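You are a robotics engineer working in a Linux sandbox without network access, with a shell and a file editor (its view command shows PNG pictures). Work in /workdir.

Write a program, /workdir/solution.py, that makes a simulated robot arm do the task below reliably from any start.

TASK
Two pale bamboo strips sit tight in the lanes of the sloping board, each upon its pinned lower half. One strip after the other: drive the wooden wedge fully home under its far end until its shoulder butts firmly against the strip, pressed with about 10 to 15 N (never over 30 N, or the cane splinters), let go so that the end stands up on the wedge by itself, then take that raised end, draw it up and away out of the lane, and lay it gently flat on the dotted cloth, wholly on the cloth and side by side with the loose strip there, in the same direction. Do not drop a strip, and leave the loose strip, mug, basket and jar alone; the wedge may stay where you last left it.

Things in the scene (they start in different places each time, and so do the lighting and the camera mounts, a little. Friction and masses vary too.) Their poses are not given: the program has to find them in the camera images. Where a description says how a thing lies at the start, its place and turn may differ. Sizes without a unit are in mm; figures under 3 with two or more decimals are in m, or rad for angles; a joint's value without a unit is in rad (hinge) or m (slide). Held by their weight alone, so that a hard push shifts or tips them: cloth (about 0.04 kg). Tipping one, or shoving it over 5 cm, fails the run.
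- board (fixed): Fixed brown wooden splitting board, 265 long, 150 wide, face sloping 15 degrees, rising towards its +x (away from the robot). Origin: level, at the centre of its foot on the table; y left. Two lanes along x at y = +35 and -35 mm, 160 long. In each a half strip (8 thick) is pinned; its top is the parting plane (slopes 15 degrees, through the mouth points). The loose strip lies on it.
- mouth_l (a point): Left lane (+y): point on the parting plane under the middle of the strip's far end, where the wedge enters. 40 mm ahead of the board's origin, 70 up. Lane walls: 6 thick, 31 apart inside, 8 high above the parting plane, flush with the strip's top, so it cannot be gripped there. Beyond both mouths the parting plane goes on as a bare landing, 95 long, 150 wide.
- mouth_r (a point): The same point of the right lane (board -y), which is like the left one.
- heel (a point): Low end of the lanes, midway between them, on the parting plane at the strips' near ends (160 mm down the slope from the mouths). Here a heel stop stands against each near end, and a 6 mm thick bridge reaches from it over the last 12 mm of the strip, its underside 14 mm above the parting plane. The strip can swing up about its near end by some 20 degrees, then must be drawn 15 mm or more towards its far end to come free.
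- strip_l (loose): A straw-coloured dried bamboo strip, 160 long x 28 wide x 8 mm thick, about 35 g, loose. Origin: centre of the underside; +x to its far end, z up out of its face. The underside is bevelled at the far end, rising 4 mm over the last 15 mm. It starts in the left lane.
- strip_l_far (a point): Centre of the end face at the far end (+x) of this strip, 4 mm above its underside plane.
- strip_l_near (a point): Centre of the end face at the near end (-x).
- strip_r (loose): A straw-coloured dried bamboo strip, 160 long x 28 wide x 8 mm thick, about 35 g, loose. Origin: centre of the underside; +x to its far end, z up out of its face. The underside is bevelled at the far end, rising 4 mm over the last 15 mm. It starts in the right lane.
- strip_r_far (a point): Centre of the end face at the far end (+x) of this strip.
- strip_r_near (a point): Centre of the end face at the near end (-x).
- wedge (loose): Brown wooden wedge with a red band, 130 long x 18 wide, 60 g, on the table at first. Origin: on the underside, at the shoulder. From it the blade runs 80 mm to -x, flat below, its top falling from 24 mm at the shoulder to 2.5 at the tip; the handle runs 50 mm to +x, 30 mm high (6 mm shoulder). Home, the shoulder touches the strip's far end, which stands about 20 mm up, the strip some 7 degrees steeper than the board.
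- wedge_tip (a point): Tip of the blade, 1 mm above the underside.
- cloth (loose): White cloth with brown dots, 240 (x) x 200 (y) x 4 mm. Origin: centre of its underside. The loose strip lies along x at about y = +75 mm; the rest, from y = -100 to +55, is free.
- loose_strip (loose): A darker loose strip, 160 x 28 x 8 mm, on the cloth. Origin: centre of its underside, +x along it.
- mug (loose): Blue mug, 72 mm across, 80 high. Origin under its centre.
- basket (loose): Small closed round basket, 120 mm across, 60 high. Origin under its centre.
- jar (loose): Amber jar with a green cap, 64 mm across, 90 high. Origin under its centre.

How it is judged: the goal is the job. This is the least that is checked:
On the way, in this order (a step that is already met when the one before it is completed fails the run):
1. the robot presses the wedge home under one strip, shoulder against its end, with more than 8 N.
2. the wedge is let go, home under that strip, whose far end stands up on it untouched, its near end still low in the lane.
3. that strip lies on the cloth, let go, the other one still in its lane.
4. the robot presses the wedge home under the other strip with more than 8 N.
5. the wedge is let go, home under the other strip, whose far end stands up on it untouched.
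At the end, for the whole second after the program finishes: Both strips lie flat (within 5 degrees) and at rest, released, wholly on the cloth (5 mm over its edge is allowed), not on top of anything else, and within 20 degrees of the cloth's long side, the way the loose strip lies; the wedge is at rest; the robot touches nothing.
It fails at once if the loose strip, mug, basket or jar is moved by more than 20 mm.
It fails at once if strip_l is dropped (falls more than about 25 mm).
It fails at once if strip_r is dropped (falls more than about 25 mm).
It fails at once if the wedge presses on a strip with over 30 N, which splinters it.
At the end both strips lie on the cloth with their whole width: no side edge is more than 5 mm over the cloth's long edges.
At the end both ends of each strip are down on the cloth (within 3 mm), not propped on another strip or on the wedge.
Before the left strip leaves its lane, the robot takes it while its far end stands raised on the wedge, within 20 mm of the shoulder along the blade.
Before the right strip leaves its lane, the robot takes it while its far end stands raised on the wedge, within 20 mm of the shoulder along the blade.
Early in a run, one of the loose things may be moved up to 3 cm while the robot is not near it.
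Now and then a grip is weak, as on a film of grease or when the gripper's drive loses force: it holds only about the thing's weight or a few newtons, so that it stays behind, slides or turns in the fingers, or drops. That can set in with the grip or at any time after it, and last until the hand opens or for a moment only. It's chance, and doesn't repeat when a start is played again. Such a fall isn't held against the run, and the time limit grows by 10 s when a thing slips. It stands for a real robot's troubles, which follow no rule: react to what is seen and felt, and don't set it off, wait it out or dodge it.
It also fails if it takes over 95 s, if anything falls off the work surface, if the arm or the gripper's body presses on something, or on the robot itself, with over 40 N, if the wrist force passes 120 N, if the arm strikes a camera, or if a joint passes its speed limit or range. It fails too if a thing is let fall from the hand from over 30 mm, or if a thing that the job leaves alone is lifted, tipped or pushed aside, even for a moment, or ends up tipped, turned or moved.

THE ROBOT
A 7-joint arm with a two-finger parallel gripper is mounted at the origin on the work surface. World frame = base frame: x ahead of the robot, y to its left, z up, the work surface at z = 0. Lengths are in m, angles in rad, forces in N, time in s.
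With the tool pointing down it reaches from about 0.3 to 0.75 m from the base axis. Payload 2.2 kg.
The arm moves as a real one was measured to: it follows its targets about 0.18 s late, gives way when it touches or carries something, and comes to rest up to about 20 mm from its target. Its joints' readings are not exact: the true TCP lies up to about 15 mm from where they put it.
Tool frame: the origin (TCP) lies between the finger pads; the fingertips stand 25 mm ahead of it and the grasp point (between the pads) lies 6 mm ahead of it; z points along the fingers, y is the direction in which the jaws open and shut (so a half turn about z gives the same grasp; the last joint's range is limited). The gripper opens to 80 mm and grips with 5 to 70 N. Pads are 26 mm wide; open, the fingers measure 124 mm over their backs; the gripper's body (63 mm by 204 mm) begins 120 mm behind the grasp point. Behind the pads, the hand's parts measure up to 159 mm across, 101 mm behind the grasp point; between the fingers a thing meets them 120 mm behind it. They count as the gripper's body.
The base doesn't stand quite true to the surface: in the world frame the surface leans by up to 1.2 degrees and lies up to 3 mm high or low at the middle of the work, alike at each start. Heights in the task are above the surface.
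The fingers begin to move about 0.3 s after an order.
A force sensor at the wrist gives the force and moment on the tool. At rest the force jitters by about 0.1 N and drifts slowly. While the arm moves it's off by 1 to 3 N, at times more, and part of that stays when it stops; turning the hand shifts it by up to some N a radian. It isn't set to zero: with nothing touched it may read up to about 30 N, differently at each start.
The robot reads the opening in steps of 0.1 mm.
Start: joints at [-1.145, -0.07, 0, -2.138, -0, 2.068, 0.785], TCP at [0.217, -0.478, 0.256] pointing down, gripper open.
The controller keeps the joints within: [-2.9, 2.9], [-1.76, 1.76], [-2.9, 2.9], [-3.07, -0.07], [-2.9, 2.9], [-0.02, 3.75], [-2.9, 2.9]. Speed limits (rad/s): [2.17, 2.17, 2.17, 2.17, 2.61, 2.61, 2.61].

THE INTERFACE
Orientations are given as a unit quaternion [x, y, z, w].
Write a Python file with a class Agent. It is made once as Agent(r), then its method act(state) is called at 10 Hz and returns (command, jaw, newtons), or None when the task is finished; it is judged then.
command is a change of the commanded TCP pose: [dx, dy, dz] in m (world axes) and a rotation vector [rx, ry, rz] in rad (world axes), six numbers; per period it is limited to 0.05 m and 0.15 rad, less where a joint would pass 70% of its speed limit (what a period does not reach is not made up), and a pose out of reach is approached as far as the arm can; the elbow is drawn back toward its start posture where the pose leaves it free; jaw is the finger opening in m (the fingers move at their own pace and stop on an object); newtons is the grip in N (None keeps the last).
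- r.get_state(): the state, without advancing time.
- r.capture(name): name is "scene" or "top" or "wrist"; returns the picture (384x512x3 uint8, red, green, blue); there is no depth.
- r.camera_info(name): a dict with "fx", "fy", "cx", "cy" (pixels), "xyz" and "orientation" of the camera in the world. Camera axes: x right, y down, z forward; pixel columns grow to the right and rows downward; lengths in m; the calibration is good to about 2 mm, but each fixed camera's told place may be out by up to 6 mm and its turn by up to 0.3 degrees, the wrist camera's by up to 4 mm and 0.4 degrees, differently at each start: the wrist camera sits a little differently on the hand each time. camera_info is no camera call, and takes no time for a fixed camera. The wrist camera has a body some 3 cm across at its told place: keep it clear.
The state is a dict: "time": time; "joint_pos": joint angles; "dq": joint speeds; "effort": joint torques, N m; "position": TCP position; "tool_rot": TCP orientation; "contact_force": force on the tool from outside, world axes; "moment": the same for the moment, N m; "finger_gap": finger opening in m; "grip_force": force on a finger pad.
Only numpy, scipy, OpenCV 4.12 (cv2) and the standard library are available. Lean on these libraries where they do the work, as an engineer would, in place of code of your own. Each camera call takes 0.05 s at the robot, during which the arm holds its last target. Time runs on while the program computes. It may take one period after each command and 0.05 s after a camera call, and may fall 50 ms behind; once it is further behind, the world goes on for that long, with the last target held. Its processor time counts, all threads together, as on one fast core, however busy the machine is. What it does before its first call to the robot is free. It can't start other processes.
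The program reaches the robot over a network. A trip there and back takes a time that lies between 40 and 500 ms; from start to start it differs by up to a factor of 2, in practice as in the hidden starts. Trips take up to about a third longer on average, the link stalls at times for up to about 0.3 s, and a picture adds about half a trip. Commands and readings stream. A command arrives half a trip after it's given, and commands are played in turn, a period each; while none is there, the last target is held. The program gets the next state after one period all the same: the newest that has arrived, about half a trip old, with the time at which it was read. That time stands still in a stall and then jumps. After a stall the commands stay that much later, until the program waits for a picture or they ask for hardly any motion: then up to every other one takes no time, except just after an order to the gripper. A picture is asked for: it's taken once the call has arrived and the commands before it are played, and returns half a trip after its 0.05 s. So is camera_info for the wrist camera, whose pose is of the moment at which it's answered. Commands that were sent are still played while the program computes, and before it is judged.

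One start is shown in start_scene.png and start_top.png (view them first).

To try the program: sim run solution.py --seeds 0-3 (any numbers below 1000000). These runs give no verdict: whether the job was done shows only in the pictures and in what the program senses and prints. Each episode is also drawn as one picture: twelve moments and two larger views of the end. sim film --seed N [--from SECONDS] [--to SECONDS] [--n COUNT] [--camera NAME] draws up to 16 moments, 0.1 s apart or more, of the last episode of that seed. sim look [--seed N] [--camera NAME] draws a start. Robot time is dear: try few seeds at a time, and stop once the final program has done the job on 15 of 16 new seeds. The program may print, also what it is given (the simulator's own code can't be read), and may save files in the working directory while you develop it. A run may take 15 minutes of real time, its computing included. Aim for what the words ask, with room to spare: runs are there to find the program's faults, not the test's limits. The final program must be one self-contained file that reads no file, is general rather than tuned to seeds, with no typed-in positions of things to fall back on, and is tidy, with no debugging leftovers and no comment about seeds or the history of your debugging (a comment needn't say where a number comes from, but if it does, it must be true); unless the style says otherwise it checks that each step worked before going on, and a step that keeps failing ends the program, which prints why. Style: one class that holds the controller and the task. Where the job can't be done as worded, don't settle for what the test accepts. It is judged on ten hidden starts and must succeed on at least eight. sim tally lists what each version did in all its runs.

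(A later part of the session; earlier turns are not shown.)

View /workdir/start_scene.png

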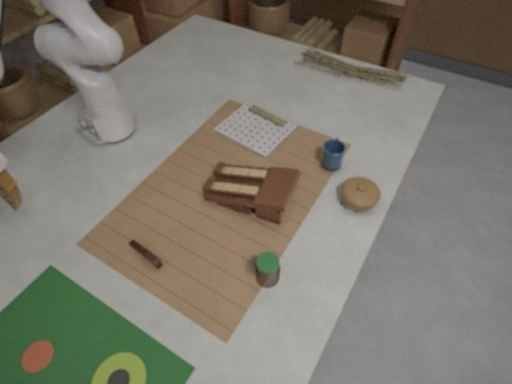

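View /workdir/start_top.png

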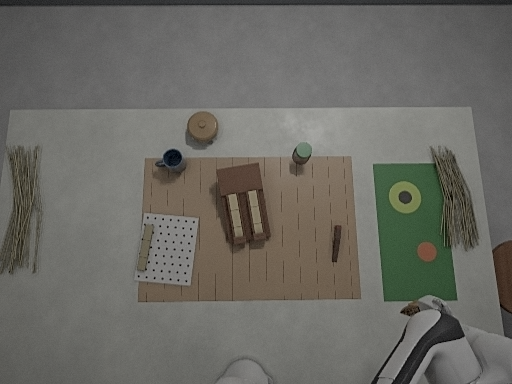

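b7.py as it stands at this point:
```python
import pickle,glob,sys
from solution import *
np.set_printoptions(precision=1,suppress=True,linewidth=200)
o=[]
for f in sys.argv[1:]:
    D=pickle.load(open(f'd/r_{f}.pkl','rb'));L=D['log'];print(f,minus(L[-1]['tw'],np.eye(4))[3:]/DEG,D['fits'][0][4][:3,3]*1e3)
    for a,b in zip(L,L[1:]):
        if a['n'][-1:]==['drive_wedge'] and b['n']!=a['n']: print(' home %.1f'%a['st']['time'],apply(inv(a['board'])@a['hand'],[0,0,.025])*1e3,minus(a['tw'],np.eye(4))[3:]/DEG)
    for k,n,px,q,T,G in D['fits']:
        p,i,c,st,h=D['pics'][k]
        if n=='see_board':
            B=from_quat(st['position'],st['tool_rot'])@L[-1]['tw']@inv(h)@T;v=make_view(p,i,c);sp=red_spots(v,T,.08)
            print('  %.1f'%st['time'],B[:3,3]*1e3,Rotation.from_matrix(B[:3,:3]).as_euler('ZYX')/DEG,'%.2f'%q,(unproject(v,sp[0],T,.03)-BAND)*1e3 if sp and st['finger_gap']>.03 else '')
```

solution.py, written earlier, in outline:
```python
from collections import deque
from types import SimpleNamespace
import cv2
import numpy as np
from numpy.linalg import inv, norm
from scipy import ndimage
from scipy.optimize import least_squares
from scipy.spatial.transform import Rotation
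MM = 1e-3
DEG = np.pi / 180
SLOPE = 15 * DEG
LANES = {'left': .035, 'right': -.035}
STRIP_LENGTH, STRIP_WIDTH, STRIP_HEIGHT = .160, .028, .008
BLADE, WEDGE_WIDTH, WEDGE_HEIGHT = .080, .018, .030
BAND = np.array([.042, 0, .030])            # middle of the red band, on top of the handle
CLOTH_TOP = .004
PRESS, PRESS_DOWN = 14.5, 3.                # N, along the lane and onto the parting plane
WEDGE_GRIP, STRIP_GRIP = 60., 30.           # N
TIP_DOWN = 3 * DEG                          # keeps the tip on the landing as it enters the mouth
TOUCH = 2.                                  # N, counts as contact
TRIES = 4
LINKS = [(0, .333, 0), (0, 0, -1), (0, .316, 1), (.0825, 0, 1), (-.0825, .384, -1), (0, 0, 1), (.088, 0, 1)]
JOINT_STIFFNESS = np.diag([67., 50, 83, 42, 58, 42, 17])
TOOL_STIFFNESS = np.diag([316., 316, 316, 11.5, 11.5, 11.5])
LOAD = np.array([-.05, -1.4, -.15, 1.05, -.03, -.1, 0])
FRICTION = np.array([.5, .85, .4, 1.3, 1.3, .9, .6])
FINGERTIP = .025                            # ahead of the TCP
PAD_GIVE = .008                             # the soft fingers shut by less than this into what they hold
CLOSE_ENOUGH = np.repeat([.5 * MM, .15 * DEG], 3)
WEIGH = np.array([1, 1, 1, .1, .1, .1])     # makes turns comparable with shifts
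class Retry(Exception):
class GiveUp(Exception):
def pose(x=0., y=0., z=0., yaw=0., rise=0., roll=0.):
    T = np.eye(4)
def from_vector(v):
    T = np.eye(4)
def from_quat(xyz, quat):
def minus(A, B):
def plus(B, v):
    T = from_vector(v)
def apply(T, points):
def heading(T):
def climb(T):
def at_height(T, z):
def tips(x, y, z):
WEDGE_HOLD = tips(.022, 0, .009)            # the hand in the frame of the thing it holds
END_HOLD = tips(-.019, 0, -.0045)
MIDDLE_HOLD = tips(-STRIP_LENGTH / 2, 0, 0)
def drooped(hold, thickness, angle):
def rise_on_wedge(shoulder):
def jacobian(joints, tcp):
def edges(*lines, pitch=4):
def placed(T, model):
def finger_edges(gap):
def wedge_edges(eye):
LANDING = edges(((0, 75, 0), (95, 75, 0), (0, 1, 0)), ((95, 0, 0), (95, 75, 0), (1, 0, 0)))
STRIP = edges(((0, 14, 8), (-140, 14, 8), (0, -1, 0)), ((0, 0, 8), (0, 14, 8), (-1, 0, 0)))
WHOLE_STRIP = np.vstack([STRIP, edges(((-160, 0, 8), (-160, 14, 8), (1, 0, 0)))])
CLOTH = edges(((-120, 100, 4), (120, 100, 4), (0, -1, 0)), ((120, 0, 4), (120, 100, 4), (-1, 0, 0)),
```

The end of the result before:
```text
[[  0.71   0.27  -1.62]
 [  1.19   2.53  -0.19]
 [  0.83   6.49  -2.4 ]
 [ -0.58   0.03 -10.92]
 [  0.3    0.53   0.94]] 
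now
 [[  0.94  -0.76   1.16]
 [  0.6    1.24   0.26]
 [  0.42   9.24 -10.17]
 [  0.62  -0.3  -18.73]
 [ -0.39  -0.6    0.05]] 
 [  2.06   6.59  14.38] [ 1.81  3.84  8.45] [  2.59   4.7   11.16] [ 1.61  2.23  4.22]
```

```bash
cd /workdir; cat > c2.py <<'E'
import pickle,glob,sys
from solution import *
np.set_printoptions(precision=1,suppress=True,linewidth=250,sign=' ')
for f in sys.argv[1:]:
    L=pickle.load(open(f'd/r_{f}.pkl','rb'))['log'];o=[]
    for l in L:
        if 'lay_strip' in l['n'] and l['n'][-1] in('touch_down','let_go'): o.append((apply(inv(l['cloth'])@l['hand'],(0,0,.025))[2]*1e3,(l['st']['contact_force']-l['tare'])[2]))
        elif o: o=np.array(o);print(f,o[::2,0],o[::2,1]);o=[]
    w=[(round(l['st']['time'],1),l['n'][-2:],round(l['st']['grip_force'])) for k,l in zip(L,L[1:]) if k['st']['grip_force']>25 and l['st']['grip_force']<.6*k['st']['grip_force'] and 'let_go' not in l['n']+k['n']];print('   weak',w) if w else 0
E
python3 c2.py 398613 122335 406143 307633 195642 930440 424119; python3 b7.py 398613 406143 307633 195642 930440 424119 | grep -v home | awk -F'[][]' 'NF>5{printf "%s | ",$6} NF<=5&&!/^ /{print ""}'; python3 show.py 424119 p 9 10 11 16 17 18 >/dev/null
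```

View /workdir/m.png

```text
398613 [ 18.8  11.6   6.7   3.4   3.2   3.3] [ 0.4 -0.2  0.4  2.6  3.5  3.3]
398613 [ 17.7   9.8   6.2   2.8   2.4   2.5   2.7] [ 0.2  0.5  0.5  1.6  4.8  3.8  2.3]
122335 [ 18.6   9.7   6.1   6.1   6.1] [-0.2 -0.3  2.9  3.1  3.3]
122335 [ 17.5   9.3   5.1   4.8   4.8] [-0.3 -0.3  1.2  2.8  3. ]
406143 [ 15.5   7.8   3.6   2.9   3.1] [ 0.  -0.1  0.6  3.3  2.3]
406143 [ 17.6   9.7   5.1   3.4   3.4   3.5] [ 0.1 -0.4 -0.2  3.7  4.   2.7]
   weak [(41.9, ['settle', 'wait'], 23)]
307633 [ 15.8   9.    5.8   3.9   3.8   4. ] [ 1.1 -0.1  0.6  3.1  3.7  2.9]
307633 [ 15.5  12.8  12.8] [ 0.1  4.4  4. ]
195642 [ 16.2   8.3   4.4   3.    3.1] [ 0.2 -0.1  0.   3.3  2.6]
195642 [ 17.2   9.1   4.8   3.9   4. ] [ 0.1 -0.3 -0.1  3.4  2.7]
930440 [ 15.3   7.4   3.4   3.5   3.6] [-0.  -0.1  2.7  2.5  1.5]
930440 [ 15.6   8.8   5.9   3.    2.8   3.1] [ 0.5  0.4  1.2  2.5  3.7  1.6]
424119 [ 16.8   9.9   7.    4.7   4.6   4.7] [ 0.8  0.9  1.4  4.   4.4  3.6]
424119 [ 17.7   9.7   5.5   2.5   2.2   2.2] [-0.5 -0.5  0.1  2.1  3.4  3.6]

-1.4 36.   0.  |  1.2 35.1  0.  |  -1.4 -33.4   0.  | 
-1.3 35.   0.  |  2.1 34.   0.  |  -1.  -35.3   0.  | 
-1.5 33.1  0.  | -0.5 33.   0.  |  -1.1 -42.2   0.  | 
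-1.2 36.9  0.  |  2.8 36.7  0.  |  -1.1 -33.4   0.  | 
-1.2 32.8  0.  |  0.2 32.2  0.  |  -1.1 -35.9   0.  | 
-1.4 32.3  0.  | -0.  31.5  0.  |  -1.1 -36.7   0.  |
```

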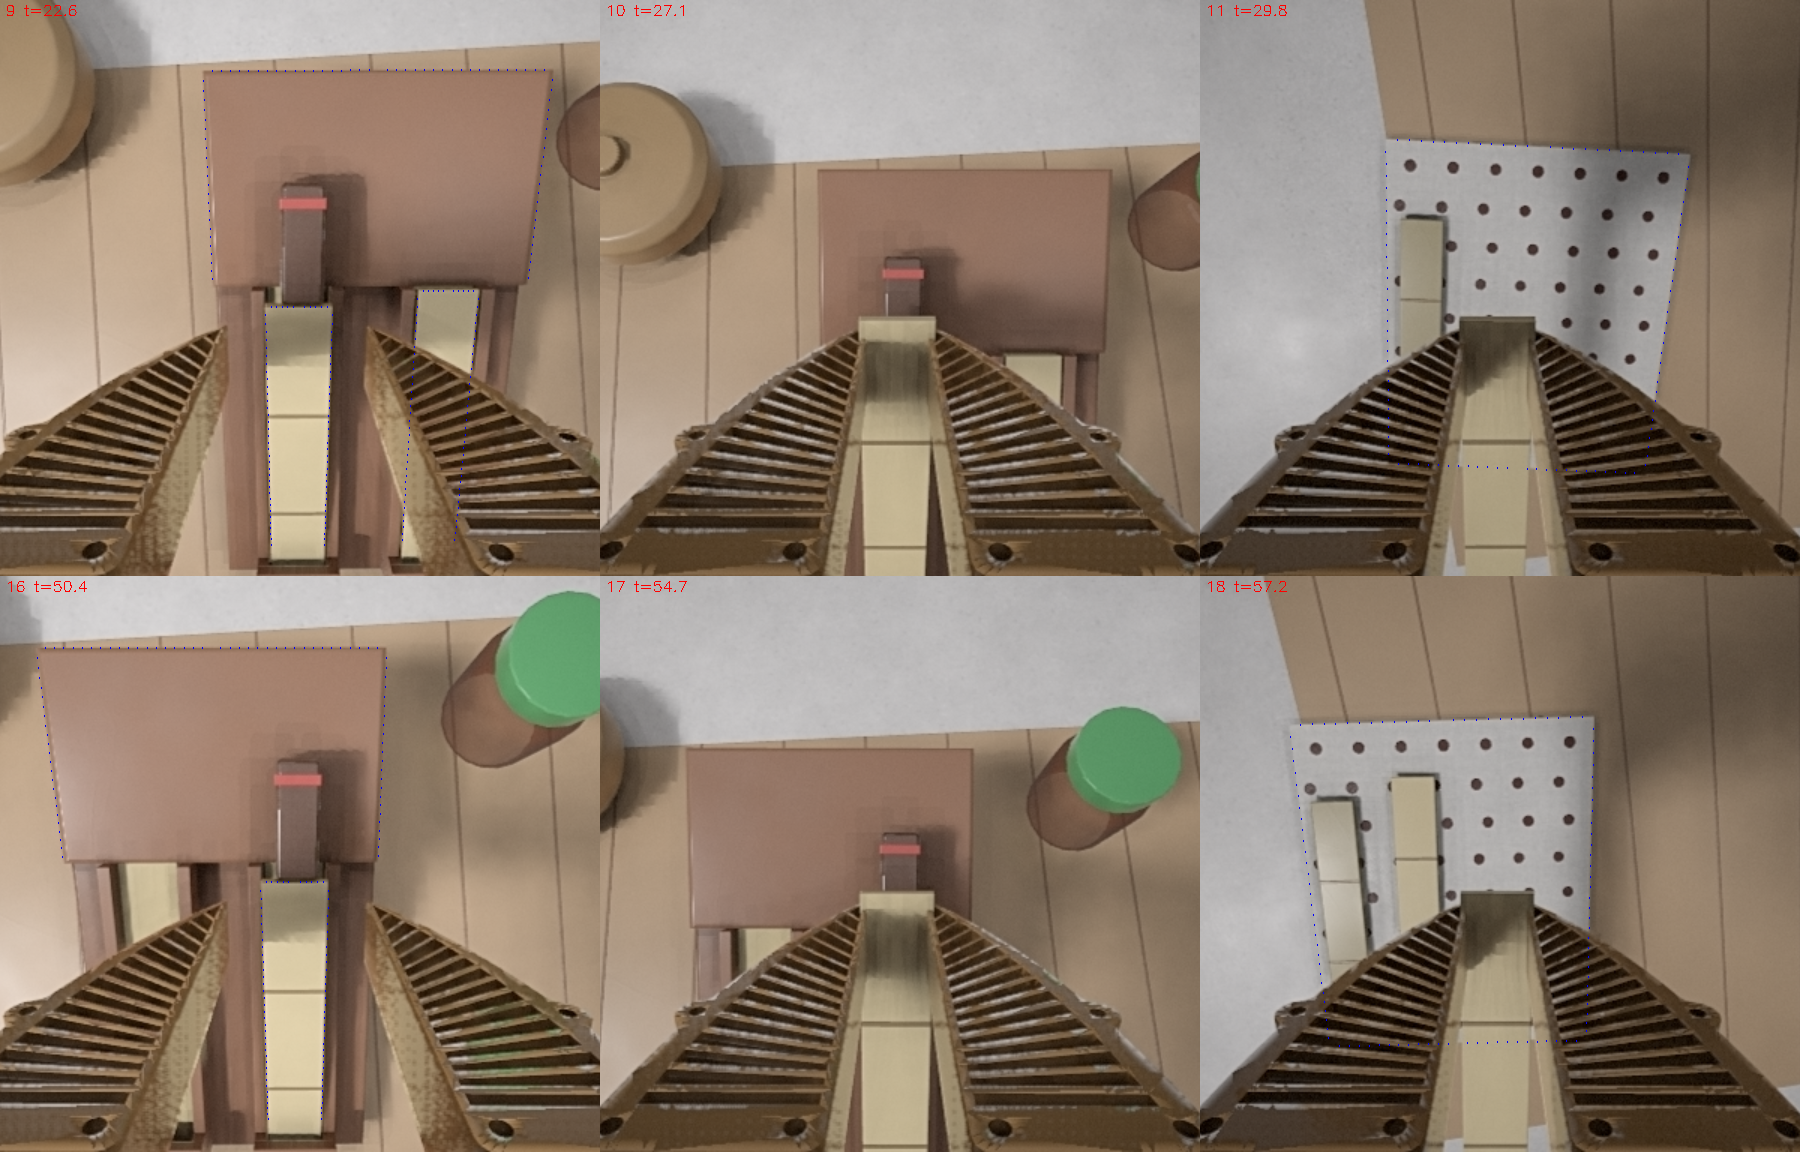

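```bash
cd /workdir; python3 b7.py 307633; python3 show.py 307633 p 11 12 16 17 18 19; python3 show.py 307633 l | cut -c1-32 | paste - - - - ; python3 show.py 307633 l 62 68 | awk 'NR%2'
```

View /workdir/m.png

```text
307633 [ 0.2 -0.3  2.2] [-1.   2.9  0.2]
 home 21.6 [17.7 34.8  5. ] [-0.  -0.2  1.8]
 home 51.8 [ 20.1 -41.   10.2] [ 0.1 -0.2  1.8]
  3.0 [627.4 -49.2  77.1] [  8.3 -15.2   0.3] 0.97 
  4.7 [627.7 -48.2  77.2] [  8.3 -15.2   0.5] 0.94 
  23.9 [627.3 -48.   77. ] [  8.2 -15.1   0.5] 0.75 [-1.5 33.1  0. ]
  39.3 [627.3 -48.5  76.9] [  8.1 -15.1   0.5] 0.81 [-0.5 33.   0. ]
  53.9 [626.7 -49.8  76.5] [  8.  -15.    0.5] 0.59 [ -1.1 -42.2   0. ]
11 30.8 see_cloth 0.68 [ 609.8  349.0    7.8] [-5.7 -0.6  0.1]
12 36.9 see_lying_strip 0.58 [ 693.5  359.3   12.8] [-5.5 -0.6  0.1]
16 53.9 see_board 0.59 [626.5 -49.9  76.3] [  8.4 -15.1   0.2]
16 53.9 see_raised_strip 0.95 [ 480.8 -106.6   35.5] [  7.5 -22.9   0.5]
18 62.8 see_cloth 0.51 [607.2 318.6  -2.0] [-6.0 -0.5  0.1]
19 68.5 see_lying_strip 0.54 [ 682.9  272.2    2.7] [-6.0 -0.5  0.1]
0.0 travel/move                [	2.3 travel/move                [	2.6 settle/wait                [	2.8 measure_board/settle       [
3.8 travel/move                [	4.1 settle/wait                [	4.4 measure_board/settle       [	6.1 travel/move                [
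6.4 settle/wait                [	6.7 take_wedge/settle          [	7.4 take_wedge/move            [	7.7 settle/wait                [
8.0 take_wedge/settle          [	8.9 take_wedge/move            [	9.2 settle/wait                [	10.6 take_wedge/settle          
11.4 take_wedge/close_on        	12.1 bring_wedge/move           	12.3 bring_wedge/wait           	14.1 travel/move                
14.3 bring_wedge/wait           	14.7 bring_wedge/move           	15.0 settle/wait                	15.1 bring_wedge/settle         
16.7 bring_wedge/touch_down     	21.6 raise_strip/drive_wedge    	21.7 drive_wedge/wait           	22.4 raise_strip/let_go         
23.1 look_at_lane/move          	23.4 settle/wait                	23.6 look_at_lane/settle        	24.8 draw_strip/move            
25.1 settle/wait                	25.2 draw_strip/settle          	25.9 draw_strip/close_on        	27.8 draw_strip/move            
28.0 draw_strip/wait            	29.9 travel/move                	30.2 settle/wait                	30.5 lay_strip/settle           
32.0 lower/move                 	32.3 settle/wait                	33.4 lower/settle               	34.0 lower/move                 
34.6 lower/touch_down           	35.2 lay_strip/let_go           	35.9 lay_strip/move             	36.2 settle/wait                
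36.6 lay_strip/settle           	38.5 travel/move                	38.8 settle/wait                	39.0 take_wedge/settle          
40.3 take_wedge/move            	40.6 settle/wait                	41.8 take_wedge/settle          	42.5 take_wedge/close_on        
44.2 bring_wedge/move           	44.6 settle/wait                	46.1 bring_wedge/settle         	47.4 bring_wedge/touch_down     
51.8 raise_strip/drive_wedge    	51.9 drive_wedge/wait           	52.5 raise_strip/let_go         	53.2 look_at_lane/move          
53.5 settle/wait                	53.7 look_at_lane/settle        	54.9 draw_strip/move            	55.2 settle/wait                
56.8 draw_strip/settle          	57.6 draw_strip/close_on        	59.3 draw_strip/move            	59.6 draw_strip/wait            
61.6 travel/move                	61.9 settle/wait                	62.5 lay_strip/settle           	64.0 lower/move                 
64.3 settle/wait                	65.6 lower/settle               	66.2 lower/move                 	66.3 lower/touch_down           
66.8 lay_strip/let_go           	67.5 lay_strip/move             	67.8 settle/wait                	68.2 lay_strip/settle           
68.5                            			
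62.1 lay_strip/settle           [ 30.5 -44.4 148.7] [  0.1 -11.3  -1.3  -0.0  -0.8   0.8] [ 0.4  0.4  0.6] 25.4 30
62.3 lay_strip/settle           [ 33.0 -46.6 149.6] [  2.6 -13.4  -0.4  -0.2  -0.9   0.4] [ 0.7  0.0  0.3] 25.4 30
62.5 lay_strip/settle           [ 32.3 -45.3 149.6] [  2.0 -12.2  -0.4   0.1  -0.8   0.1] [ 0.2  0.3  0.6] 25.4 30
62.9 lower/move                 [ 30.5 -12.3 160.5] [-1.2 -8.0  9.3  0.0 -0.7  0.2] [ 0.5  0.2  0.6] 25.4 30
63.1 lower/move                 [ 30.4 -12.6 159.1] [-6.5 -3.2 29.6  0.0 -0.6  0.3] [ 0.3  0.5  0.7] 25.4 30
63.3 lower/move                 [ 33.9 -15.7 148.0] [-10.2   0.4  47.6  -0.1  -0.8   0.5] [-0.7  0.6  1.1] 25.4 30
63.5 lower/move                 [ 39.9 -22.9 123.4] [-11.5   0.1  53.5   0.0  -0.8   0.4] [-0.1  0.1  0.4] 25.4 30
63.7 lower/move                 [ 46.7 -30.7  92.3] [-11.1  -1.7  48.6  -0.0  -0.8   0.4] [ 0.3 -0.8  0.8] 25.4 30
63.9 lower/move                 [ 52.6 -37.4  61.4] [-9.0 -4.8 33.5 -0.1 -0.8  0.4] [-0.0  0.3 -0.0] 25.4 30
64.1 settle/wait                [ 56.5 -44.3  35.4] [ -5.6 -11.1   9.8  -0.2  -0.7   0.4] [ 0.2 -0.2 -0.1] 25.4 30
64.3 settle/wait                [ 60.2 -46.6  23.8] [ -1.8 -13.3  -1.8  -0.3  -0.6   0.3] [ 0.3  0.3 -0.3] 25.4 30
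64.5 lower/settle               [ 62.1 -45.5  23.4] [  0.0 -12.3  -2.2  -0.1  -0.7   0.3] [-0.3  0.2  0.5] 25.4 30
64.7 lower/settle               [ 63.2 -45.1  24.4] [  1.0 -12.0  -1.2   0.0  -0.8   0.3] [ 0.3  0.3  0.6] 25.4 30
64.9 lower/settle               [ 63.4 -44.5  24.8] [  1.2 -11.5  -0.8   0.1  -0.8   0.2] [-0.3  0.4  0.5] 25.4 30
65.1 lower/settle               [ 63.4 -42.7  25.3] [ 1.2 -9.7 -0.3  0.2 -0.8  0.3] [-0.2  0.2  0.9] 25.4 30
65.3 lower/settle               [ 63.5 -40.8  25.3] [ 1.3 -7.8 -0.4  0.3 -0.9  0.3] [-0.1  0.2  0.5] 25.4 30
65.5 lower/settle               [ 63.9 -39.2  25.0] [ 1.7 -6.3 -0.6  0.3 -0.9  0.2] [-0.2  0.1  0.7] 25.4 30
65.7 lower/move                 [ 64.6 -37.6  24.7] [ 2.3 -4.7  0.4  0.4 -1.0  0.2] [ 0.0  0.0  0.0] 25.4 30
65.9 lower/move                 [ 65.1 -36.0  24.5] [ 2.9 -3.1  7.4  0.5 -1.0  0.2] [-0.2  0.0  0.1] 25.4 30
66.1 lower/move                 [ 64.7 -35.1  22.3] [ 2.5 -2.2 12.5  0.5 -0.9  0.2] [-0.3  0.1  0.3] 25.4 30
66.3 lower/touch_down           [ 62.9 -36.1  15.5] [ 0.9 -3.1  8.4  0.2 -0.5  0.1] [ 0.0  1.3  0.1] 25.4 30
66.5 lay_strip/let_go           [ 62.7 -37.5  12.8] [ 0.8 -4.5  0.1  0.2 -0.3  0.1] [-1.8  0.7  4.5] 25.4 32
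66.7 lay_strip/let_go           [ 62.8 -37.5  12.8] [ 0.8 -4.5  0.2  0.2 -0.3  0.1] [-2.0  0.8  4.0] 25.4 32
66.9 lay_strip/move             [ 63.3 -38.3  12.9] [ 1.3 -5.3 -3.1  0.2 -0.3  0.2] [-0.7  0.2  4.0] 31.7 2
67.1 lay_strip/move             [ 64.9 -41.3  12.9] [  2.7  -8.3 -23.7   0.1  -0.4   0.2] [-1.9 -0.7  3.9] 43.6 2
67.3 lay_strip/move             [ 64.8 -41.4  17.0] [ 16.0  -8.3 -38.7   0.0  -0.3   0.3] [-0.1  0.5 -0.7] 44.0 0
67.5 lay_strip/move             [ 66.0 -40.9  35.5] [ 25.7  -7.9 -28.5   0.1  -0.6   0.2] [ 1.4  0.4  0.3] 44.0 0
67.7 settle/wait                [ 57.5 -39.2  55.8] [17.0 -6.2 -8.2  0.2 -1.1  0.4] [-0.0 -0.3  0.8] 44.0 0
67.9 lay_strip/settle           [ 46.3 -39.7  65.1] [ 5.9 -6.7  1.1  0.2 -0.9  0.5] [-0.4  0.9  0.9] 44.0 0
```

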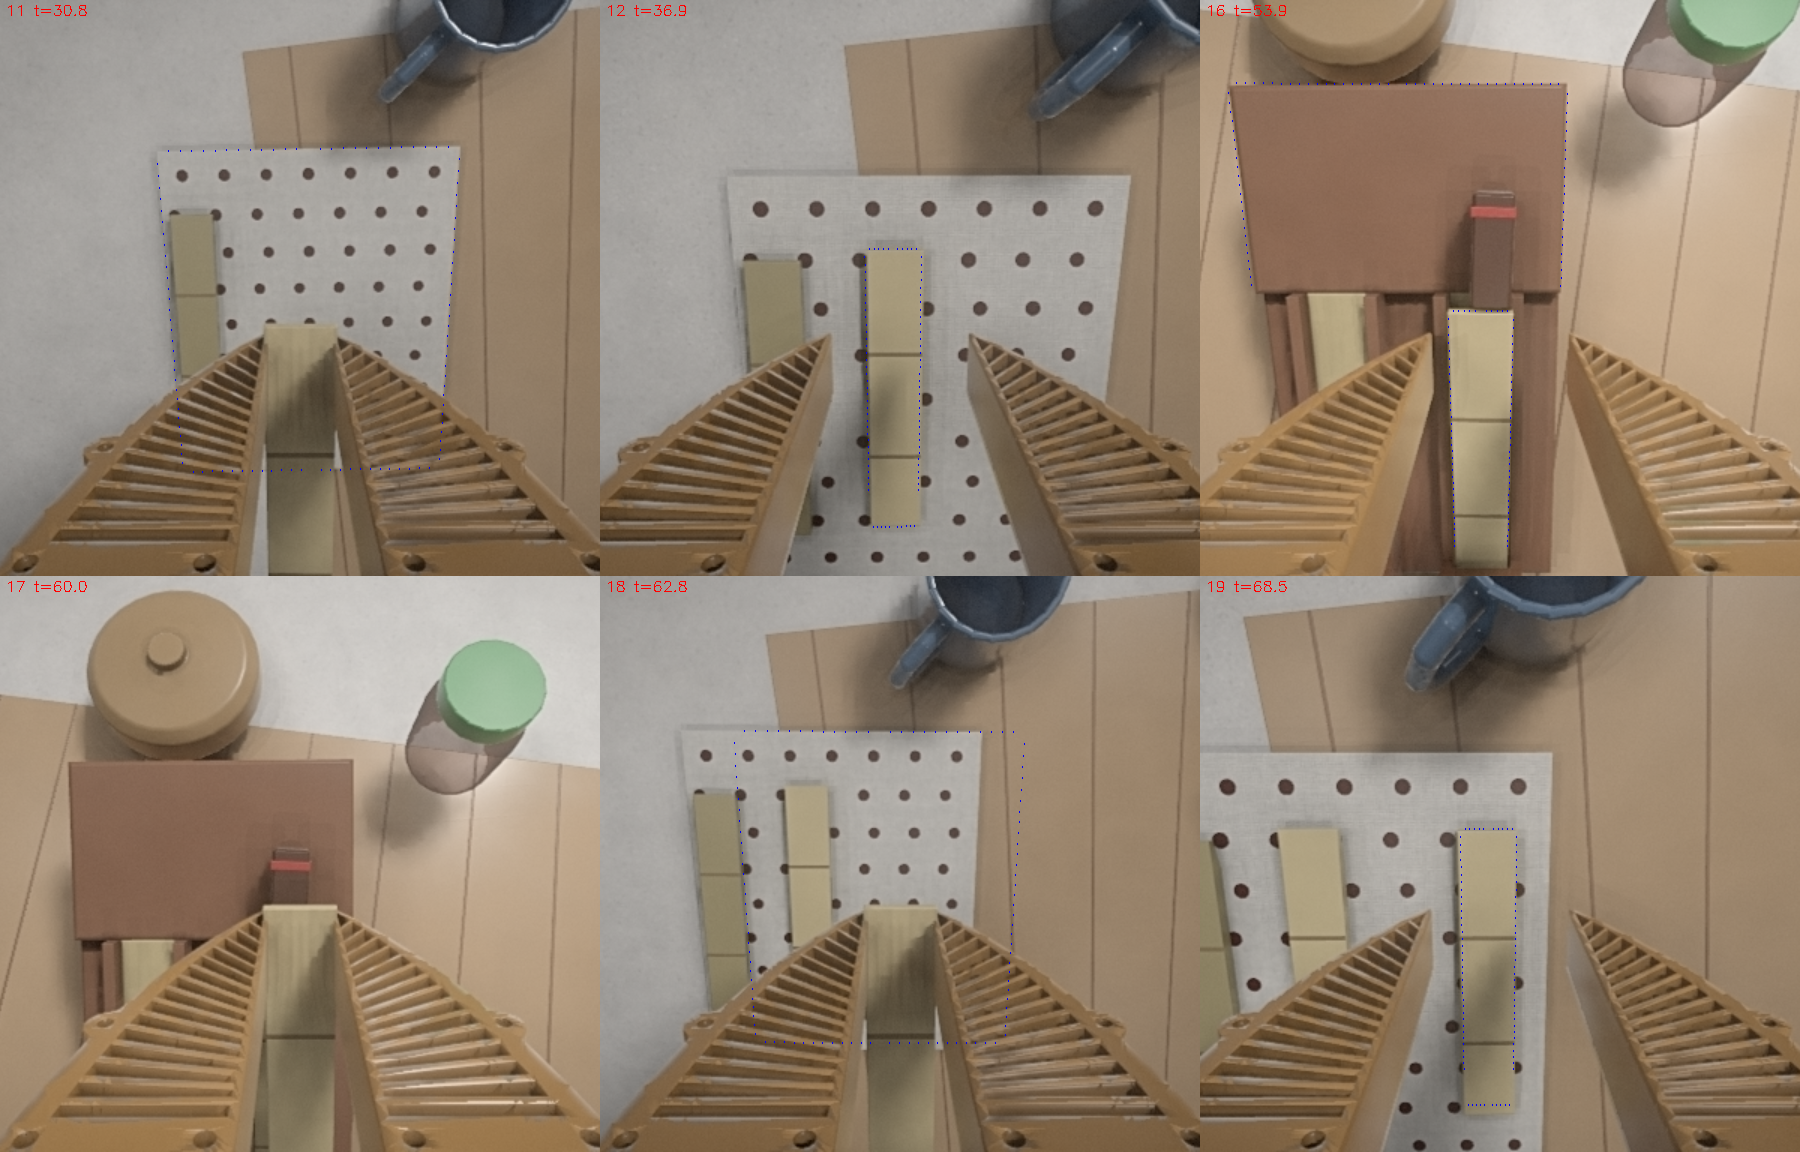

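```bash
cd /workdir; python3 - <<'E'
import pickle,glob
from solution import *
np.set_printoptions(precision=2,suppress=True,linewidth=250,sign=' ')
L=pickle.load(open('d/r_307633.pkl','rb'))['log']
for i,l in enumerate(L[3:],3):
    t=l['st']['time']
    if 42.9<t<45.3 or 13.5<t<15 or (l['n'][-1:]==['settle'] and L[i+1]['n']!=l['n']): print('%.1f'%t,minus(L[i-3]['cmd'],l['hand']@inv(l['tw']))*1e3,l['st']['joint_pos'],l['st']['dq'],l['st']['position'])
for f in glob.glob('d/r_*'):
    L=pickle.load(open(f,'rb'))['log'];Q=np.array([l['st']['joint_pos'] for l in L]);print(f,Q.min(0),Q.max(0),max(norm(l['st']['position'][:2]) for l in L))
E
```

```text
2.8 [  7.68  -3.32   2.36 -10.15  -6.64  14.96] [-0.41 -0.01  0.3  -2.49  0.17  2.73  0.38] [ 0.09 -0.   -0.1   0.02  0.   -0.   -0.  ] [ 0.54 -0.05  0.14]
4.4 [  3.53   0.03   3.98   1.99  11.3    9.29] [-0.23  0.23  0.21 -2.13  0.02  2.62  0.55] [ 0.02 -0.   -0.03  0.01 -0.   -0.01  0.  ] [ 0.64 -0.01  0.16]
6.7 [ 0.63 -3.92  4.64 -3.5  14.71 21.59] [-0.41  0.58 -0.03 -1.63  0.02  2.22  0.31] [-0.   -0.    0.    0.02 -0.   -0.01 -0.  ] [ 0.63 -0.29  0.1 ]
8.0 [ 1.71 -3.02  4.92 -0.73 11.79 22.99] [-0.41  0.73 -0.02 -1.47  0.02  2.21  0.3 ] [-0.   -0.    0.    0.03  0.   -0.02  0.  ] [ 0.66 -0.3   0.07]
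10.6 [ 1.88 -1.83  7.79  1.91 -9.62 10.04] [-0.41  0.78 -0.02 -1.48  0.02  2.26  0.3 ] [-0.  0.  0.  0.  0.  0.  0.] [ 0.66 -0.29  0.03]
13.5 [ -8.5   27.31   2.78  10.54 -20.29 -10.66] [-0.36  0.53  0.03 -1.55  0.03  2.17  0.36] [ 0.32 -0.41  0.18 -0.64  0.04  0.56  0.26] [ 0.68 -0.23  0.17]
13.6 [-11.27  20.42   1.35  10.77 -18.03 -13.44] [-0.33  0.49  0.05 -1.62  0.03  2.24  0.39] [ 0.36 -0.32  0.17 -0.66  0.03  0.67  0.29] [ 0.69 -0.19  0.17]
13.7 [-11.67  15.92   4.13  10.7  -19.82 -15.49] [-0.29  0.46  0.07 -1.69  0.03  2.31  0.42] [ 0.35 -0.24  0.16 -0.6   0.02  0.67  0.29] [ 0.7  -0.15  0.17]
13.8 [-10.78  12.76   7.14  10.62 -21.43 -16.97] [-0.26  0.44  0.09 -1.74  0.03  2.37  0.45] [ 0.32 -0.19  0.14 -0.5   0.    0.62  0.27] [ 0.7  -0.12  0.17]
13.9 [ -9.33  10.81   8.8   10.33 -21.87 -17.65] [-0.23  0.42  0.1  -1.79  0.03  2.43  0.48] [ 0.3  -0.16  0.11 -0.4  -0.    0.54  0.25] [ 0.71 -0.09  0.17]
14.0 [ -7.53  11.31   9.15   9.45 -23.4  -16.91] [-0.2   0.41  0.11 -1.82  0.03  2.48  0.5 ] [ 0.28 -0.13  0.08 -0.32 -0.    0.46  0.23] [ 0.71 -0.06  0.17]
14.1 [ -6.33   7.21   8.84   7.33 -19.97 -18.14] [-0.17  0.4   0.11 -1.85  0.03  2.52  0.53] [ 0.26 -0.08  0.04 -0.22  0.    0.36  0.19] [ 0.71 -0.04  0.17]
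14.2 [ -5.18   4.47   8.53   0.79 -18.09 -16.63] [-0.15  0.39  0.12 -1.87  0.03  2.55  0.54] [ 0.22 -0.05  0.01 -0.15 -0.    0.26  0.14] [ 0.71 -0.02  0.17]
14.3 [ -4.33   2.26   8.48  -3.19 -17.23 -16.03] [-0.13  0.39  0.12 -1.88  0.03  2.57  0.56] [ 0.15 -0.03  0.   -0.1   0.    0.17  0.1 ] [ 0.71 -0.    0.17]
14.4 [ -4.12  -1.62   8.67   3.71 -14.52 -23.56] [-0.12  0.38  0.12 -1.89  0.03  2.58  0.56] [ 0.04 -0.02  0.   -0.05  0.    0.07  0.  ] [ 0.71  0.    0.17]
14.5 [ -4.01  -3.06   8.79   0.31 -13.29  -7.85] [-0.12  0.38  0.12 -1.89  0.03  2.59  0.56] [-0.01 -0.01  0.   -0.01  0.    0.01 -0.  ] [ 0.71  0.    0.17]
14.6 [ -3.99  -3.     8.77  -2.12 -13.67   3.49] [-0.12  0.38  0.12 -1.89  0.03  2.59  0.56] [-0.   -0.   -0.   -0.01 -0.    0.   -0.  ] [ 0.71  0.    0.17]
14.7 [  0.4   -2.56   2.64  -0.23 -12.39   3.86] [-0.12  0.38  0.12 -1.89  0.03  2.59  0.56] [ 0.    0.01 -0.01 -0.01 -0.    0.01  0.  ] [ 0.71  0.    0.17]
14.8 [  3.48  -2.13  -0.09  -5.48 -12.77   4.31] [-0.12  0.39  0.12 -1.89  0.03  2.59  0.56] [-0.    0.05 -0.01 -0.   -0.    0.05  0.  ] [ 0.71  0.    0.16]
14.9 [  6.2   -1.59  -0.86 -10.53 -12.89   5.08] [-0.12  0.39  0.11 -1.89  0.03  2.6   0.56] [ 0.02  0.08 -0.03 -0.    0.    0.07 -0.  ] [ 0.71  0.    0.16]
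15.1 [  7.2   -1.52   4.55 -11.44 -14.66   5.29] [-0.11  0.41  0.11 -1.89  0.03  2.61  0.56] [ 0.02  0.03 -0.01  0.   -0.    0.03  0.  ] [ 0.71  0.    0.15]
23.6 [-5.31 -1.9   5.36  2.2  -8.93 10.47] [-0.09  0.13  0.05 -2.33  0.12  2.73  0.46] [-0.   -0.05  0.   -0.06  0.    0.    0.  ] [ 0.59 -0.02  0.14]
25.2 [  0.81  -1.64   1.23  -4.   -12.91   7.04] [-0.13  0.17  0.12 -2.44  0.35  3.    0.25] [-0.01 -0.    0.01 -0.   -0.    0.01 -0.  ] [ 0.59 -0.02  0.11]
30.5 [  1.    13.52   6.4    5.84  23.4  -26.39] [ 0.4   0.62  0.14 -1.36 -0.1   1.99  1.43] [ 0.03 -0.   -0.06  0.02  0.04 -0.01 -0.  ] [ 0.64  0.35  0.18]
33.4 [  4.47  13.86   3.45  10.22  16.8    8.4 ] [ 0.47  0.88  0.05 -1.24 -0.05  2.14  1.37] [ 0.02  0.02 -0.01  0.03  0.02  0.   -0.  ] [ 0.67  0.36  0.06]
36.6 [ -3.44   9.09   5.7   13.49   8.92 -21.19] [ 0.5   0.76  0.01 -1.34 -0.02  2.12  1.37] [ 0.    0.   -0.   -0.02  0.    0.01  0.  ] [ 0.65  0.36  0.1 ]
39.0 [-3.63 10.44  6.56  3.37 -6.37  5.6 ] [ 0.03  0.15 -0.09 -2.23  0.16  2.66  0.42] [ 0.   -0.    0.02 -0.   -0.    0.01  0.  ] [ 0.61 -0.03  0.16]
41.8 [  7.43   7.22   2.03  -6.99   5.52 -11.24] [-0.01  0.28 -0.02 -2.18  0.15  2.73  0.43] [ 0.   -0.    0.01  0.   -0.01  0.   -0.  ] [ 0.63 -0.02  0.12]
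43.0 [  5.96   9.35   1.07  -3.92  19.48 -21.38] [-0.01  0.28 -0.02 -2.18  0.12  2.73  0.5 ] [-0.   -0.   -0.    0.02  0.   -0.07  0.  ] [ 0.64 -0.02  0.12]
43.0 [ -2.05   9.2    9.39  -2.11  28.34 -17.57] [-0.01  0.28 -0.02 -2.17  0.12  2.71  0.5 ] [ 0.   -0.04  0.   -0.    0.   -0.16 -0.  ] [ 0.63 -0.02  0.12]
43.2 [ -5.34   8.15  12.84  -5.15  20.62 -14.95] [-0.01  0.27 -0.02 -2.17  0.12  2.7   0.5 ] [-0.   -0.11 -0.    0.   -0.   -0.12 -0.  ] [ 0.63 -0.01  0.12]
43.3 [-7.15  5.57 14.62 -7.25 15.71 -8.74] [-0.01  0.26 -0.02 -2.17  0.12  2.69  0.5 ] [-0.03 -0.15 -0.   -0.   -0.01 -0.11  0.  ] [ 0.63 -0.02  0.13]
43.4 [-9.06  5.27 13.97 -8.58 15.19 -3.39] [-0.02  0.24 -0.02 -2.17  0.12  2.68  0.5 ] [-0.04 -0.16 -0.   -0.01 -0.01 -0.1   0.  ] [ 0.63 -0.02  0.13]
43.5 [-9.79  6.45  9.38 -9.48 16.77  1.62] [-0.02  0.23 -0.02 -2.18  0.12  2.67  0.49] [-0.06 -0.09  0.01 -0.   -0.   -0.06 -0.08] [ 0.63 -0.02  0.14]
43.5 [ 1.73  5.32  4.24 -4.57 18.71 22.39] [-0.03  0.22 -0.02 -2.17  0.12  2.67  0.48] [-0.12  0.01  0.05  0.03  0.   -0.02 -0.18] [ 0.63 -0.02  0.14]
43.7 [  6.98   7.03   4.69  11.77  14.85  10.24] [-0.04  0.22 -0.01 -2.17  0.12  2.66  0.46] [-0.13  0.03  0.04  0.11  0.05 -0.04 -0.17] [ 0.63 -0.03  0.14]
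43.8 [ 12.57   6.64   4.81  12.98  12.44  10.01] [-0.06  0.23 -0.01 -2.15  0.13  2.66  0.44] [-0.13  0.11  0.02  0.25  0.06 -0.09 -0.18] [ 0.64 -0.03  0.15]
43.9 [ 16.24   6.29   4.13  14.01  11.46   9.94] [-0.07  0.25 -0.01 -2.12  0.13  2.65  0.43] [-0.13  0.19  0.01  0.38  0.07 -0.13 -0.18] [ 0.65 -0.04  0.15]
44.0 [ 17.23   6.29   3.16  14.76  11.54   9.83] [-0.08  0.27 -0.01 -2.07  0.14  2.63  0.41] [-0.14  0.26  0.01  0.48  0.06 -0.15 -0.17] [ 0.66 -0.05  0.16]
44.0 [ 19.27   5.37   3.4   15.72  10.05  10.27] [-0.09  0.3  -0.   -2.03  0.15  2.62  0.39] [-0.14  0.3   0.02  0.54  0.06 -0.16 -0.16] [ 0.67 -0.06  0.16]
44.2 [ 18.08   6.34   3.39  16.57   9.84  10.71] [-0.11  0.33 -0.   -1.97  0.15  2.6   0.37] [-0.13  0.32  0.02  0.55  0.05 -0.17 -0.15] [ 0.69 -0.07  0.17]
44.2 [ 18.43   6.3    4.31  17.42   8.46  11.4 ] [-0.12  0.36 -0.   -1.92  0.16  2.58  0.36] [-0.12  0.31  0.02  0.5   0.04 -0.14 -0.12] [ 0.7  -0.07  0.17]
44.4 [ 14.97   8.6    2.01  17.9   11.16  12.  ] [-0.13  0.39  0.   -1.87  0.16  2.57  0.35] [-0.08  0.27  0.03  0.34  0.03 -0.   -0.09] [ 0.71 -0.08  0.17]
44.5 [13.03 11.11 -2.1  11.82 -7.18  9.  ] [-0.14  0.41  0.01 -1.85  0.16  2.58  0.34] [-0.03  0.21  0.03  0.13  0.02  0.05 -0.04] [ 0.72 -0.08  0.16]
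44.6 [11.18 10.78  2.17 11.19 -9.33  8.03] [-0.14  0.43  0.01 -1.84  0.16  2.58  0.34] [ 0.    0.14  0.02  0.05 -0.    0.07  0.  ] [ 0.72 -0.08  0.16]
44.7 [  9.98   9.36   6.86   6.78 -10.07   6.74] [-0.14  0.44  0.01 -1.84  0.16  2.59  0.34] [-0.    0.06  0.02  0.03 -0.    0.03 -0.  ] [ 0.72 -0.08  0.15]
44.7 [ 9.77  8.97  7.39  4.02 -9.85  6.91] [-0.14  0.44  0.01 -1.84  0.16  2.59  0.34] [ 0.    0.04  0.02  0.02  0.    0.02 -0.  ] [ 0.72 -0.08  0.15]
44.9 [ 8.71  8.07  7.08  2.98 -8.27  6.16] [-0.14  0.44  0.01 -1.83  0.16  2.59  0.34] [ 0.   -0.    0.    0.02 -0.    0.01 -0.  ] [ 0.72 -0.08  0.15]
45.0 [ 7.99  7.97  6.18  2.08 -6.5   6.59] [-0.14  0.44  0.01 -1.83  0.16  2.59  0.34] [-0.   -0.   -0.    0.01 -0.    0.   -0.  ] [ 0.73 -0.08  0.15]
45.0 [ 7.76  7.9   5.9   2.1  -5.99  6.48] [-0.14  0.44  0.01 -1.83  0.16  2.59  0.34] [-0.    0.    0.01  0.    0.   -0.    0.  ] [ 0.73 -0.08  0.15]
45.2 [ 7.81  8.33  6.18  1.84 -5.88  5.9 ] [-0.14  0.44  0.01 -1.83  0.16  2.59  0.34] [-0.    0.    0.01  0.    0.   -0.   -0.  ] [ 0.73 -0.08  0.15]
45.2 [ 7.76  8.51  6.38  1.46 -5.59  5.  ] [-0.14  0.44  0.02 -1.83  0.16  2.59  0.34] [ 0.   -0.    0.01  0.   -0.   -0.   -0.  ] [ 0.73 -0.08  0.15]
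46.1 [ 6.14  8.08  7.29 -1.72  0.75 -9.34] [-0.14  0.44  0.02 -1.83  0.16  2.59  0.34] [ 0.    0.    0.01  0.   -0.   -0.    0.  ] [ 0.73 -0.07  0.15]
53.7 [-6.91 10.93  5.35  7.66 12.51  6.88] [-0.24  0.18  0.06 -2.26  0.19  2.69  0.25] [ 0.   -0.01 -0.   -0.02  0.   -0.   -0.01] [ 0.6  -0.1   0.14]
56.8 [  0.54  11.     0.72  -8.89   7.6  -20.67] [-0.31  0.21  0.17 -2.36  0.47  2.94 -0.  ] [ 0.01  0.   -0.    0.   -0.03  0.    0.03] [ 0.6  -0.09  0.11]
62.5 [ 1.14 14.59  5.43  7.62 28.16 -7.3 ] [ 0.32  0.52  0.16 -1.52 -0.11  2.06  1.35] [ 0.04 -0.   -0.05  0.01  0.04 -0.01  0.  ] [ 0.64  0.3   0.18]
65.6 [  5.13  14.73   2.69   8.92  18.95   5.83] [ 0.36  0.74  0.04 -1.51 -0.05  2.28  1.27] [ 0.01  0.02 -0.01  0.03  0.01 -0.   -0.  ] [ 0.67  0.27  0.05]
68.2 [ -3.29  10.87   5.7   14.6    7.1  -17.67] [ 0.39  0.62  0.01 -1.61 -0.03  2.26  1.26] [-0.   -0.   -0.   -0.02 -0.    0.02 -0.  ] [ 0.64  0.27  0.09]
d/r_366466.pkl [-1.14 -0.07 -0.14 -2.49 -0.15  2.04  0.08] [ 0.28  0.71  0.24 -1.59  0.2   3.1   1.23] 0.7216663422492273
d/r_742250.pkl [-1.15 -0.44 -0.21 -2.66 -0.61  2.07  0.19] [ 0.23  0.48  0.4  -1.96  0.21  3.15  1.35] 0.6919523871746408
d/r_195642.pkl [-1.15 -0.34 -0.2  -2.45 -0.29  2.07 -0.23] [ 0.37  0.66  0.48 -1.49  0.14  3.01  1.28] 0.7968780762821628
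d/r_930440.pkl [-1.14 -0.23 -0.09 -2.36 -0.1   1.93 -0.27] [ 0.43  0.97  0.32 -1.12  0.23  3.03  1.33] 0.7931793721095115
d/r_335204.pkl [-1.15 -0.07 -0.13 -2.48 -0.15  2.02 -0.21] [ 0.28  0.8   0.22 -1.43  0.59  3.05  1.2 ] 0.725039088890139
d/r_188048.pkl [-1.15 -0.3  -0.19 -2.45 -0.11  1.98  0.1 ] [ 0.57  0.57  0.36 -1.66  0.32  3.17  1.45] 0.7664602053480879
d/r_406143.pkl [-1.15 -0.35 -0.2  -2.45 -0.28  2.07  0.06] [ 0.42  0.67  0.49 -1.49  0.15  3.08  1.24] 0.7989871205018687
d/r_424119.pkl [-1.15 -0.3  -0.18 -2.49 -0.13  2.07  0.21] [ 0.52  0.54  0.33 -1.71  0.36  3.09  1.49] 0.7546258940398839
d/r_029466.pkl [-1.14 -0.18 -0.1  -2.41 -0.09  2.07  0.22] [ 0.52  0.55  0.24 -1.69  0.31  3.06  1.49] 0.7603429624238067
d/r_307633.pkl [-1.15 -0.36 -0.09 -2.54 -0.12  1.99 -0.1 ] [ 0.5   0.92  0.32 -1.22  0.61  3.07  1.43] 0.7659100100313283
d/r_122335.pkl [-1.14 -0.26 -0.25 -2.45 -0.17  2.07  0.06] [ 0.65  0.72  0.33 -1.5   0.2   3.09  1.49] 0.7570468352266863
d/r_388914.pkl [-1.14 -0.32 -0.19 -2.51 -0.09  2.07 -0.16] [ 0.57  0.48  0.33 -1.81  0.62  3.06  1.4 ] 0.7327032776278221
d/r_884306.pkl [-1.15 -0.07 -0.21 -2.34 -0.35  2.03  0.45] [ 0.5   0.65  0.2  -1.65  0.    3.02  1.33] 0.7700794493800934
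d/r_157212.pkl [-1.14 -0.15 -0.1  -2.3  -0.14  2.07 -0.04] [ 0.34  0.65  0.22 -1.53  0.03  3.03  1.36] 0.7933639209229804
d/r_398613.pkl [-1.15 -0.33 -0.19 -2.46 -0.25  2.07 -0.28] [ 0.57  0.58  0.45 -1.64  0.15  3.06  1.18] 0.771836071780905
d/r_942028.pkl [-1.15 -0.07 -0.11 -2.22 -0.09  2.05  0.2 ] [ 0.27  0.68  0.16 -1.49  0.06  3.03  1.01] 0.800312679597763
d/r_221081.pkl [-1.14 -0.58 -0.05 -2.72 -0.22  2.07  0.34] [ 0.2   0.47  0.58 -1.97  0.26  2.76  1.19] 0.6837896400950919
```

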